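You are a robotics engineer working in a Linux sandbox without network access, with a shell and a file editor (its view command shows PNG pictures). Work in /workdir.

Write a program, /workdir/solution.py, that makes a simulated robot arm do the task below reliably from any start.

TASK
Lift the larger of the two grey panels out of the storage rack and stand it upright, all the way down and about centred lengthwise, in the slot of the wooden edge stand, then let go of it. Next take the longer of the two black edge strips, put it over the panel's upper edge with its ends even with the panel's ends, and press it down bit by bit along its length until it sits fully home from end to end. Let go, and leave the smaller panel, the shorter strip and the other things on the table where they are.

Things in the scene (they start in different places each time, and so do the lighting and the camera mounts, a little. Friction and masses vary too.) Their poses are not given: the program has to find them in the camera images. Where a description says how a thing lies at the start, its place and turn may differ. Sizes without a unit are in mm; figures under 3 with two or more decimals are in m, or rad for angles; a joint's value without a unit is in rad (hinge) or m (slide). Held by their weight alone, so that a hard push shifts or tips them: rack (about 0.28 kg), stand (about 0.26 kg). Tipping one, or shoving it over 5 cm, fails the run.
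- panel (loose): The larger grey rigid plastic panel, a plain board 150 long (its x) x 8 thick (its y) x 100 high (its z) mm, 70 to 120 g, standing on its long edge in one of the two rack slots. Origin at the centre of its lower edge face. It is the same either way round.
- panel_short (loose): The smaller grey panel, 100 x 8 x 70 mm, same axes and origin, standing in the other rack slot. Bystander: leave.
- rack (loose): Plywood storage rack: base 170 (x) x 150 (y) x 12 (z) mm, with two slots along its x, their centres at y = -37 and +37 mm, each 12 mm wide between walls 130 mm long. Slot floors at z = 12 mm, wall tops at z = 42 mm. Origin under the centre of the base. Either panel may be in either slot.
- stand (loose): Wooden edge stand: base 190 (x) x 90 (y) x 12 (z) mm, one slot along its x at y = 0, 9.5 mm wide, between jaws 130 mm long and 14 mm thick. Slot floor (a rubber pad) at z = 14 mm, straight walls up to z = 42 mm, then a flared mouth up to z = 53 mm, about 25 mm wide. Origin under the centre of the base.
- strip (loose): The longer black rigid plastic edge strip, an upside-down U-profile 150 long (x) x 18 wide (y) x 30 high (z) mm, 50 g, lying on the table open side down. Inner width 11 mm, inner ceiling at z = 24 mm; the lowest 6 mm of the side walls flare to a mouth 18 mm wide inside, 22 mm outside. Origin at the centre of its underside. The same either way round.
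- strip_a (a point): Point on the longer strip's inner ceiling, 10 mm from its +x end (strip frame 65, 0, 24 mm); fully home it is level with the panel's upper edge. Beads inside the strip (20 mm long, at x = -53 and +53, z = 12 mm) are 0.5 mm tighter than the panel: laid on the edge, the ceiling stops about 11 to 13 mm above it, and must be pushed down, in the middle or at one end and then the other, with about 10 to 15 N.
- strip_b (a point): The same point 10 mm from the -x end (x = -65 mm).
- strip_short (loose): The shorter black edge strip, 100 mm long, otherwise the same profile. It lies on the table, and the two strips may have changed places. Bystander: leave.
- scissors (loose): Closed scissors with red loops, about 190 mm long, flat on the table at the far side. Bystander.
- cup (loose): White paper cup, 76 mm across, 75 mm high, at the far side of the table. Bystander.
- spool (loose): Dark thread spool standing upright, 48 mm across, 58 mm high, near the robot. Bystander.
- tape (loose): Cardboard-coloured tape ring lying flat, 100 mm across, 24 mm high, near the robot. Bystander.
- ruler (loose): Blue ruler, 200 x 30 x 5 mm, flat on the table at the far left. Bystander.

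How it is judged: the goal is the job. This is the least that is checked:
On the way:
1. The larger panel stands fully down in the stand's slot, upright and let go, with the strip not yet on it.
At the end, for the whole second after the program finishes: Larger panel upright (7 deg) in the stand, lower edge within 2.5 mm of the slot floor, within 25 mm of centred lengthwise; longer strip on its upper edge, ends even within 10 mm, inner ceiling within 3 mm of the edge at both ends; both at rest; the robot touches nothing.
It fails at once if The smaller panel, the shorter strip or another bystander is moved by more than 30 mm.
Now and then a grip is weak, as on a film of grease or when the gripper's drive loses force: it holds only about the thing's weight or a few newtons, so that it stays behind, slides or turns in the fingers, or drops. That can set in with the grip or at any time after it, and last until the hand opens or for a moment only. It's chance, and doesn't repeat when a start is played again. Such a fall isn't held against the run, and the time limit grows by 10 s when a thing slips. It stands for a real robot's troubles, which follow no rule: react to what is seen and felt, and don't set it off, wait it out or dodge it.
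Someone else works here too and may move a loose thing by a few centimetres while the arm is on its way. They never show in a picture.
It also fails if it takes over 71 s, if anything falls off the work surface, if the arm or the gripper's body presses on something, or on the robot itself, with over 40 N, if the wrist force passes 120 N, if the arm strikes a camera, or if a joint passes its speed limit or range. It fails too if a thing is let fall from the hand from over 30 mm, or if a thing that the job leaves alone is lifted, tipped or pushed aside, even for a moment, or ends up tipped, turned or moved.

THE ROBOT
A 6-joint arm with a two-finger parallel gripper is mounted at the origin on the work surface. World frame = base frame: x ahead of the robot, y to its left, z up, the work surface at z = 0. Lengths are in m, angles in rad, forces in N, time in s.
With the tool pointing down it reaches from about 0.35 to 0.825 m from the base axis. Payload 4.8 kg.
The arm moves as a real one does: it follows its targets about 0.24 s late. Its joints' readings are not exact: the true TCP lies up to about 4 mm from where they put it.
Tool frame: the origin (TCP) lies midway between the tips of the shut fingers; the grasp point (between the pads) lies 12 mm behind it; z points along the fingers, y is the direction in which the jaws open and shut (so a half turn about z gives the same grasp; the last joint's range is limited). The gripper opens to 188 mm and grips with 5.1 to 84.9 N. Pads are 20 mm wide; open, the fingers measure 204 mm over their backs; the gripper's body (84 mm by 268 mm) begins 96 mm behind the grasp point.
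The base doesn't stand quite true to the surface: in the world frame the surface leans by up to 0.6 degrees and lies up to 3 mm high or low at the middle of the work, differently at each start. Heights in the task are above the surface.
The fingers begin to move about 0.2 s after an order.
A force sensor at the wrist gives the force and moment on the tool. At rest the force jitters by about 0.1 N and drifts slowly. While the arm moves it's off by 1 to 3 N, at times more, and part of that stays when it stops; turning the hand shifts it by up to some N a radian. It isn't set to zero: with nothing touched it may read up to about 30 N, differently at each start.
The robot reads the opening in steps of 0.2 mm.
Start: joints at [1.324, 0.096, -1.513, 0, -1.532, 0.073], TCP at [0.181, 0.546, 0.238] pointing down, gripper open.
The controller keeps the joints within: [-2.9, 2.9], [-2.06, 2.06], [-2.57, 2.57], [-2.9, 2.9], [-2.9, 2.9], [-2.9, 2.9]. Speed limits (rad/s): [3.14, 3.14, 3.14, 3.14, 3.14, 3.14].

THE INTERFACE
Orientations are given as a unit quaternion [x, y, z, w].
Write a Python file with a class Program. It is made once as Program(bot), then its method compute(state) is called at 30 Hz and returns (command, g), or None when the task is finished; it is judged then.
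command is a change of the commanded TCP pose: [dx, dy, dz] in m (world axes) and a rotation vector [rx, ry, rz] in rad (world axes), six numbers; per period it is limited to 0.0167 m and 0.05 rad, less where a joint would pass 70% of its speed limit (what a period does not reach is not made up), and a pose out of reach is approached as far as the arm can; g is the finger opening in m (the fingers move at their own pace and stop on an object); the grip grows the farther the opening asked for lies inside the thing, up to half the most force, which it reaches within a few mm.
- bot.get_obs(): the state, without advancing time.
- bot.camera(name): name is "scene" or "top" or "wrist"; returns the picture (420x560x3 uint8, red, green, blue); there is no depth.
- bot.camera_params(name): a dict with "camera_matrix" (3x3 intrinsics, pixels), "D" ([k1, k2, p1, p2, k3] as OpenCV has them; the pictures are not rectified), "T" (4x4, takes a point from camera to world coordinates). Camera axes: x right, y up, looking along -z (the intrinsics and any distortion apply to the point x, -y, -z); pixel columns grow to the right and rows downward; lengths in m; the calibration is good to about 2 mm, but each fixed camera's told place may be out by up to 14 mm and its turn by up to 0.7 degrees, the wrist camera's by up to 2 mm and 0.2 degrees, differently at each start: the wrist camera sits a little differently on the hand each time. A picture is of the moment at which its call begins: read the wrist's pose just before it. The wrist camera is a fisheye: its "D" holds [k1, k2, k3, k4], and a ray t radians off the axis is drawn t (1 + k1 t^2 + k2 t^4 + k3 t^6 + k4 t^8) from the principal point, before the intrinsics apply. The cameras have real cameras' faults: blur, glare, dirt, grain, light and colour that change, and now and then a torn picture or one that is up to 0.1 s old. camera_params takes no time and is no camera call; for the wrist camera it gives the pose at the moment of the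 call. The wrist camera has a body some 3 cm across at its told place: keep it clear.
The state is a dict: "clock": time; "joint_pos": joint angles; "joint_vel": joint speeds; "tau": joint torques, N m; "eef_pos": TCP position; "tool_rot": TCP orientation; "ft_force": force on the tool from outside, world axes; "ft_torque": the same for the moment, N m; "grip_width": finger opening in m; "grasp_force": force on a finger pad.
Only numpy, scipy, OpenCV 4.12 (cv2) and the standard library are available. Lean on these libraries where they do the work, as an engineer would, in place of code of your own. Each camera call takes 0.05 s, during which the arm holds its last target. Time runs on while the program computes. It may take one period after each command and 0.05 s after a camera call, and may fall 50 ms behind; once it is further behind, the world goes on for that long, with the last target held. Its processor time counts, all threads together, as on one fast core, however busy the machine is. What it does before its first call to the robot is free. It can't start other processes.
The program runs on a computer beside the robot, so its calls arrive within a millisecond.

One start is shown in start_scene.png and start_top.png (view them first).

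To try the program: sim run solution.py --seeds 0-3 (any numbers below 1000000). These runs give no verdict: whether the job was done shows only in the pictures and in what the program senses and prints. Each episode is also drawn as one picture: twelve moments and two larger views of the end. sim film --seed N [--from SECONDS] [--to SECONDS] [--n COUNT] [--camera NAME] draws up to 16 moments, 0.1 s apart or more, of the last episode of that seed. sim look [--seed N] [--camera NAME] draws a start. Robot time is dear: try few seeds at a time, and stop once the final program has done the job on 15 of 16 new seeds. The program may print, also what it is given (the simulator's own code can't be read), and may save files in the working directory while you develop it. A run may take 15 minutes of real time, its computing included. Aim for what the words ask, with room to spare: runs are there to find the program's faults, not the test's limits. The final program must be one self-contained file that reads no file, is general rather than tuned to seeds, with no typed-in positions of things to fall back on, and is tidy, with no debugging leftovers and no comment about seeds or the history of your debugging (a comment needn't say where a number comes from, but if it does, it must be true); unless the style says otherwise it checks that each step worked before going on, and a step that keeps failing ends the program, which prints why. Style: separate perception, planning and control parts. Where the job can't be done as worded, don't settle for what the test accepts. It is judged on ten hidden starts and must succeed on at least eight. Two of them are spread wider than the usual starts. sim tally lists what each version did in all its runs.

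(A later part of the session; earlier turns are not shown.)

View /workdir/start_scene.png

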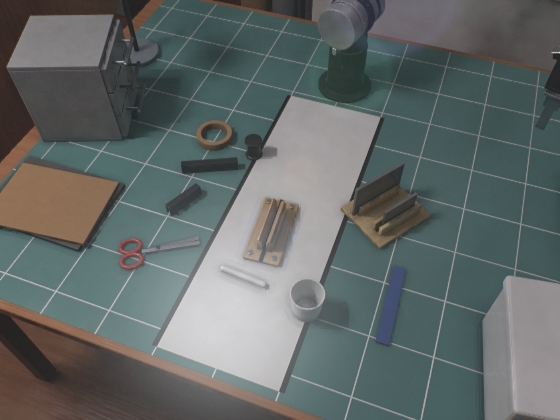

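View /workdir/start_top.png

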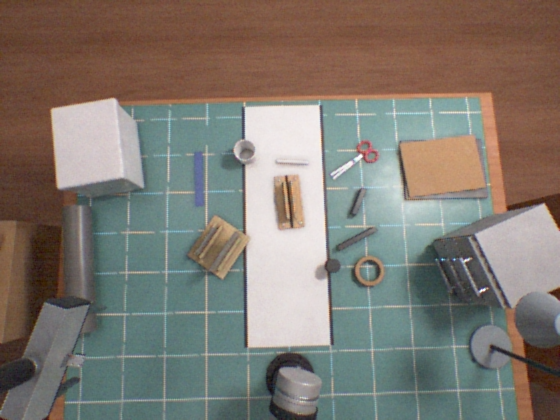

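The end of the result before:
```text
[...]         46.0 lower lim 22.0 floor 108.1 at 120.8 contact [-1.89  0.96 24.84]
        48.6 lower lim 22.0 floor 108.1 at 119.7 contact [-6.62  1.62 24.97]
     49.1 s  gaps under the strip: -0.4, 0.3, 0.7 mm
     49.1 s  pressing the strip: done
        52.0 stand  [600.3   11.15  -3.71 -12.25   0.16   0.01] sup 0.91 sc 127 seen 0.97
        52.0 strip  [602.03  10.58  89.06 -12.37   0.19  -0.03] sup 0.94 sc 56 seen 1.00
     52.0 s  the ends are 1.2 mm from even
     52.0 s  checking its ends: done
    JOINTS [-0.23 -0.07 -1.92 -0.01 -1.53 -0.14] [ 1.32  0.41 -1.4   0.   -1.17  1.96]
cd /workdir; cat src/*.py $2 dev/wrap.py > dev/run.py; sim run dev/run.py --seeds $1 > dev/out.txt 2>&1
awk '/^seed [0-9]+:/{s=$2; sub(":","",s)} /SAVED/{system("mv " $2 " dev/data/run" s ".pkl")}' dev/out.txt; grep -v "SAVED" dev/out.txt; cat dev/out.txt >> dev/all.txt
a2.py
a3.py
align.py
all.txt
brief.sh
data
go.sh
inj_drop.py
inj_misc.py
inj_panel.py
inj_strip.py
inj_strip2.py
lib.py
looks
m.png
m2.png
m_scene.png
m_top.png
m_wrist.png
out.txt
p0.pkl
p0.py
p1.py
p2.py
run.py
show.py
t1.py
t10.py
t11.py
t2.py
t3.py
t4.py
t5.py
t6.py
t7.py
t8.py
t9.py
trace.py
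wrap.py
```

```bash
cd /workdir; sed -n 145,325p src/e_plan.py; cat dev/show.py dev/trace.py dev/wrap.py
```

```bash
cd /workdir; python3 dev/show.py 112 20 30; sim tally | tail -40
```

View /workdir/dev/m.png

```text
        if abs(turn) > 150 * DEG:       # the shortest way round might lead past the last joint's limit
            route.append(pointing_down([*(start + goal)[:2, 3] / 2, height], heading(start) + turn / 2))
        if goal[2, 3] < height - 0.015:
            if tight or differs(start, goal, 0.12, 30 * DEG):
                route.append(raised(goal, height))
            elif goal[2, 3] < LOOSE_HEIGHT:
                route.append(raised(goal, LOOSE_HEIGHT + 15 * MM))
        yield from arm.move(*route, goal, watch=watch, acceleration=0.7 if self.held else 1.0)
        yield from arm.settle()

    def go_to_look(self, pose, side=18 * MM, height=TRAVEL_HEIGHT):
        yaw = heading(self.tool_for(pose)) if self.held else self.yaw_along(pose)
        back = 85 * MM if self.held and not is_upright(self.held.grip) else 45 * MM
        goal = raised(look_pose(pose, yaw, side, back), height)
        if self.clearance(goal) < FURNITURE_NEAR:
            goal = raised(goal, HIGH_TRAVEL_HEIGHT)
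        if differs(self.arm.target, goal, 5 * MM, 3 * DEG) or abs(self.arm.target[2, 3] - goal[2, 3]) > 5 * MM:
            yield from self.travel(goal, None if self.held else LOOK_OPENING)
        else:
            yield from self.arm.settle()

    # ---- looking -----------------------------------------------------------------------

    def picture(self):
        view, tool = self.eyes.wrist()
        if self.held:
            view.hide(self.held.thing.boxes, tool @ self.held.grip, margin=4)
        return view

    def see(self, name, find, needed=TRACKED):
        """The pose that `find` gets from a wrist picture, or from a second one if the first fit is poor."""
        for _ in range(2):
            fit = find(self.picture())
            if fit.support >= needed:
                return fit.pose
        raise StepFailed(f"the {name} is not to be seen where it should be")

    def visit(self, name, find):
        """Look at the likely places of a thing in turn until `find` recognises it; return its pose."""
        places = self.places[name]
        for _ in range(3):
            yield from self.go_to_look(places[0])
            try:
                places[0] = self.see(name, lambda view: find(view, places[0]), FOUND)
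                return places[0]
            except StepFailed:
                places.insert(3, places.pop(0))
        raise StepFailed(f"the {name} was not found")

    def see_stand(self, with_strip=False):
        parts = whole(STAND)
        if self.panel_in_stand is not None:
            parts.append((PANEL, self.panel_in_stand))
        if with_strip:
            parts.append((STRIP, self.panel_in_stand @ STRIP_HOME))
        self.stand = self.see("stand", lambda view: locate(view, parts, self.stand))

    def see_panel_in_rack(self, panel):
        """Where the panel stands now, given where it stood: it moves with the rack."""
        slot = between(self.rack, panel)
        self.rack = self.see("rack", lambda view: locate(view, FULL_RACK, self.rack))
        return self.see("panel", lambda view: locate_panel(view, RACK, self.rack, slot, 4 * MM))

    def see_panel_in_stand(self, span=45 * MM):
        """Where the panel stands. If it shows poorly, it is taken to be where it was in the stand."""
        self.see_stand()
        fit = locate_panel(self.picture(), STAND, self.stand, self.panel_in_stand, span)
        if fit.support >= FOUND:
            self.panel_in_stand = between(self.stand, fit.pose)
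        return self.stand @ self.panel_in_stand

    def hide_holders(self, view):
        for boxes, pose in ((STAND, self.stand), (RACK, self.rack)):
            if pose is not None:
                view.hide(boxes[:1], pose, margin=1)

    def find_strip(self, view, guess):
        """Fit of the longer strip on the table, with no support if it is largely hidden or too short."""
        self.hide_holders(view)
        fit = locate(view, whole(STRIP), raised(guess, self.stand[2, 3]), turn=24 * DEG)
        short = locate(view, whole(SHORT_STRIP), fit.pose, (30 * MM, 3 * MM), 0)
        return fit if fit.seen > 0.65 and fit.score > short.score else fit._replace(support=0.0)

    def tracker(self, thing, lie=np.eye(4)):
        """A function that sees again a thing lying as `lie`, if it has hardly moved sideways."""
        parts = [(HOLLOW_STRIP if thing is THE_STRIP and not is_upright(lie) else thing.boxes, lie)]

        def see_again(pose):
            guess = pose @ np.linalg.inv(lie)
            return self.see(thing.name, lambda view: locate(view, parts, guess, (50 * MM, 8 * MM), 6 * DEG)) @ lie
        return see_again

    def see_held(self):
        """Update the held thing's place in the hand; True if it has slipped."""
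        self.feel_held()
        if not is_upright(self.held.grip):
            return False                # seen askew, its outline is too poor a guide
        thing = self.held.thing
        view, tool = self.eyes.wrist()
        fit, slipped = locate_held(view, thing.boxes, tool, self.held.grip, thing.swing)
        if fit.support > TRACKED:
            self.held = self.held._replace(grip=fit.pose)
        if slipped:
            self.say(f"the {thing.name} has slipped in the fingers")
        return slipped

    # ---- picking up and setting down ---------------------------------------------------

    def choose_grasp(self, thing, pose):
        """On the sides, unless the hand only has room across the ends or the thing has fallen over."""
        if not is_upright(pose):
            # The hand leans towards the thing's top, a corner of each pad at the table.
            up = np.sign(pose[2, 1])
            point = np.array([0, up, 70] if thing is THE_PANEL else [0, -5 * up, 22]) * MM
            lean = frame(roll=-up * (np.pi / 2 - PICK_TILT))
            grasps = [Grasp(point, (lean @ pointing_down((0, 0, 0), s * up * np.pi / 2))[:3, :3], LENGTH) for s in (1, -1)]
            return next(g for g in grasps if abs(wrist_turn(grasp_pose(pose, g))) < 140 * DEG)

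        def grasp(yaw, depth, width):
            return Grasp([0, 0, thing.height - depth], pointing_down((0, 0, 0), yaw - heading(pose))[:3, :3], width)

        def room(option):
            return min(self.clearance(grasp_pose(pose, option)), FURNITURE_DOUBT)

        yaw = self.yaw_along(pose)
        side = grasp(yaw, thing.side_depth, thing.width)
        ends = [grasp(yaw + turn, thing.end_depth, LENGTH) for turn in (np.pi / 2, -np.pi / 2)]
        end = max((g for g in ends if abs(wrist_turn(grasp_pose(pose, g))) < 150 * DEG),
                  key=lambda g: room(g) - 0.005 * self.effort(grasp_pose(pose, g)))
        by_ends = room(side) < 10 * MM and room(end) > room(side) + 20 * MM
        if by_ends != (self.obstructions[thing.name] % 2 == 1):
            return end
        if thing is THE_STRIP:
            edge = apply(between(grasp_pose(pose, side), self.stand), np.outer(np.arange(-80, 81, 10), [MM, 0, 0]))
            if np.all(np.abs(edge[:, :2]) < (55 * MM, 147 * MM), axis=1).any():
                # The hand's body is over the standing panel and has to stay above it.
                lowest = self.panel_top + 3.5 * MM - BODY_HEIGHT
                top = pose[2, 3] + self.height_error + thing.height
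                return grasp(yaw, min(thing.side_depth, top - lowest), thing.width)
        return side

    def feel_down(self, thing, floor, to_table=False):
        """Lower the open fingers to `floor`, slowly enough to stop in time if the hand meets something."""
        arm = self.arm
        yield from arm.set_fingers(arm.opening)
        arm.tare()
        speed = 0.035 if to_table or self.clearance(arm.target) < FURNITURE_DOUBT else 0.065
        stop = yield from arm.lower(floor - (6 * MM if to_table else 0), speed, 8.0)
        if stop is None:
            return
        if not to_table or stop > floor + 6 * MM:
            self.obstructions[thing.name] += 1
            raise StepFailed(f"the hand met something on its way down to the {thing.name}")
        yield from arm.move(raised(arm.target, stop + 1.5 * MM))

    def pick(self, thing, pose, see_again):
        """Bring the open fingers around the thing, with a last look on the way, and grip it."""
        arm = self.arm
        grasp = self.choose_grasp(thing, pose)
        for _ in range(ATTEMPTS):
            top = pose[2, 3] + thing.height if is_upright(pose) else STRIP_HEIGHT
            above = raised(grasp_pose(pose, grasp), top + (thing.hover if is_upright(pose) else THE_STRIP.hover))
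            if above[2, 3] < LOOSE_HEIGHT and self.clearance(above) < FURNITURE_DOUBT:
                yield from self.travel(raised(above, TRAVEL_HEIGHT), grasp.width + thing.play)
                yield from self.feel_down(thing, above[2, 3])
                yield from arm.settle()
            else:
                yield from self.travel(above, grasp.width + thing.play)
            pose = see_again(pose)
            if not differs(arm.tool, grasp_pose(pose, grasp), 8 * MM, 4 * DEG):
                break
        else:
            raise StepFailed(f"the {thing.name} does not stay in one place")
        pose = frame(z=self.height_error) @ pose
        tool = grasp_pose(pose, grasp)
        yield from arm.move(raised(tool, arm.target[2, 3] - 5 * MM))
        for _ in range(3):
            yield from self.feel_down(thing, tool[2, 3], to_table=not is_upright(pose))
            if (yield from self.grip(thing, pose, grasp)):
                self.dropped_at = None
                return
import sys
exec(open('dev/lib.py').read())
pics,log,notes=pickle.load(open(f'dev/data/run{sys.argv[1]}.pkl','rb'))
ims=[]
t0,t1=(float(sys.argv[2]),float(sys.argv[3])) if len(sys.argv)>2 else (0,99)
for t,name,i,pose,clear,boxes,P,sup in notes:
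    if not t0<=t<=t1: continue
    v=View(pics[i][2],pics[i][1],pics[i][0]=='wrist'); v.pose=pose; v.clear=clear
    im=draw(v,[([Box(*b) for b in boxes],P)],k=2,size=(240,320),center=(290,165))
    cv2.putText(im,f'{t:.1f} {name} {sup:.2f}',(5,25),0,0.9,(0,255,0),2); ims.append(im)
n=4 if len(ims)<=8 else 6
if n==6: ims=[cv2.resize(i,None,fx=.65,fy=.65,interpolation=cv2.INTER_AREA) for i in ims]
tile(ims,n)
import sys
exec(open('dev/lib.py').read())
pics,log,notes=pickle.load(open(f'dev/data/run{sys.argv[1]}.pkl','rb'))
for st,T,g,f in log[::int(sys.argv[4]) if len(sys.argv)>4 else 3]:
    if float(sys.argv[2])<st['clock']<float(sys.argv[3]): print(f"{st['clock']:.2f}",T[:3,3]*1e3,(st['eef_pos']-T[:3,3])*1e3,f,f"{st['grip_width']*1e3:.1f} {st['grasp_force']:.1f}")


import pickle
np.set_printoptions(precision=2,suppress=True,linewidth=200)
def _desc(T): return np.r_[T[:3,3]*1e3,Rotation.from_matrix(T[:3,:3]).as_euler('ZYX',degrees=True)]
_P=Program; _me=None; _depth=0
class _Bot:
    def __init__(s,b): s.b=b; s.pics=[]
    def get_obs(s): return s.b.get_obs()
    def camera_params(s,n): return s.b.camera_params(n)
    def camera(s,n):
        o=s.b.get_obs(); p=s.b.camera_params(n); im=s.b.camera(n); s.pics.append((n,p,im,o)); return im
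def _note(name,view,boxes,pose,fit,shown):
    s=_me
    print(f"   {s.arm.clock:5.1f} {name:6s}",_desc(shown),f"sup {fit.support:.2f} sc {fit.score:.0f}",f'seen {fit.seen:.2f}')
    s.notes.append((s.arm.clock,name,len(s.b.pics)-1,view.pose.copy(),view.clear.copy(),[tuple(b) for b in boxes],pose,fit.support))
def _nm(b): return {id(RACK):'rack',id(STAND):'stand',id(PANEL):'panel',id(STRIP):'strip',id(SHORT_STRIP):'short',id(HOLLOW_STRIP):'hollow'}[id(b)]
def _spy(fn):
    def g(view,*a,**k):
        global _depth
        _depth+=1; r=fn(view,*a,**k); _depth-=1
        if _depth==0:
            n=fn.__name__
            if n=='locate': _note(_nm(a[0][0][0]),view,a[0][0][0],r.pose@a[0][0][1],r,r.pose@a[0][0][1])
            if n=='locate_fallen': _note('fallen',view,a[0][0][0][0],r.pose@a[0][0][0][1],r,r.pose)
            if n=='locate_rack': _note('rack',view,RACK,r.pose,r,r.pose)
            if n=='locate_panel': _note('panel',view,PANEL,r.pose,r,r.pose)
            if n=='locate_held': _note('slip' if r[1] else 'held',view,a[0],a[1]@r[0].pose,r[0],r[0].pose)
        return r
    return g
locate,locate_fallen,locate_rack,locate_panel,locate_held=map(_spy,(locate,locate_fallen,locate_rack,locate_panel,locate_held))
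_lower=Arm.lower
def _l(s,floor,speed,limit):
    r=yield from _lower(s,floor,speed,limit)
    print(f"   {s.clock:5.1f} lower lim {limit} floor {floor*1e3:.1f} at {s.height*1e3:.1f} {'contact' if r else 'free'}",s.force); return r
Arm.lower=_l
_rock=Arm.rock
def _r(s,*a):
    print(f"   {s.clock:5.1f} ROCK"); yield from _rock(s,*a)
Arm.rock=_r
class Program(_P):
    def __init__(s,bot):
        global _me
        s.b=_Bot(bot); s.log=[]; s.notes=[]; _me=s
        super().__init__(s.b)
    def save(s):
        g=[(round(l[0]['clock'],1),round(l[0]['grasp_force'])) for l in s.log if l[2]<l[0]['grip_width']-.004 and l[0]['grip_width']>.005 and 1<l[0]['grasp_force']<38]
        if len(g)>6: print('WEAKFORCE',g[3],g[len(g)//2],g[-1],len(g))
        q=np.array([l[0]['joint_pos'] for l in s.log]); print('JOINTS',q.min(0),q.max(0))
        f='dev/data/r_%d.pkl'%int(abs(s.b.pics[0][1]['T'][0,3])*1e6)
        pickle.dump((s.b.pics,s.log,s.notes),open(f,'wb')); print('SAVED',f)
    def compute(s,st):
        try: r=super().compute(st)
        except Exception:
            s.save(); raise
        if r is None or st['clock']>80: s.save(); return None
        s.log.append((st,s.arm.target,s.arm.opening,s.arm.force))
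        if '_inject' in globals(): r=_inject(s,st,r)
        return r
```

```text
versions 1-5: 13 runs
version 6, dev/run.py: 2 runs, on seeds 18-19; peak wrist force 27 N, highest fall 0 mm, largest shift of a thing to be left alone 2 mm
version 7, dev/run.py: 8 runs, on seeds 0-1,3-7,9; peak wrist force 32 N, highest fall 103 mm, largest shift of a thing to be left alone 2 mm
version 8, dev/run.py: 1 runs, on seeds 6; peak wrist force 26 N, highest fall 0 mm, largest shift of a thing to be left alone 1 mm
version 9, dev/run.py: 4 runs, on seeds 1,7-8,10; peak wrist force 4 N, highest fall 138 mm, largest shift of a thing to be left alone 5 mm
version 10, dev/run.py: 1 runs, on seeds 10; peak wrist force 3 N, highest fall 0 mm, largest shift of a thing to be left alone 0 mm
version 11, dev/run.py: 1 runs, on seeds 11; peak wrist force 28 N, highest fall 75 mm, largest shift of a thing to be left alone 0 mm
version 12, dev/run.py: 2 runs, on seeds 7,10; peak wrist force 32 N, highest fall 119 mm, largest shift of a thing to be left alone 2 mm
version 13, dev/run.py: 2 runs, on seeds 7,10; peak wrist force 32 N, highest fall 131 mm, largest shift of a thing to be left alone 9 mm
version 14, dev/run.py: 1 runs, on seeds 6; peak wrist force 26 N, highest fall 0 mm, largest shift of a thing to be left alone 0 mm
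version 15, dev/run.py: 1 runs, on seeds 7; peak wrist force 26 N, highest fall 115 mm, largest shift of a thing to be left alone 1 mm
version 16, dev/run.py: 8 runs, on seeds 100-107; peak wrist force 31 N, highest fall 0 mm, largest shift of a thing to be left alone 0 mm
version 17, dev/run.py: 8 runs, on seeds 103,108-114; peak wrist force 32 N, highest fall 0 mm, largest shift of a thing to be left alone 1 mm
The program as it stands hasn't run.
```

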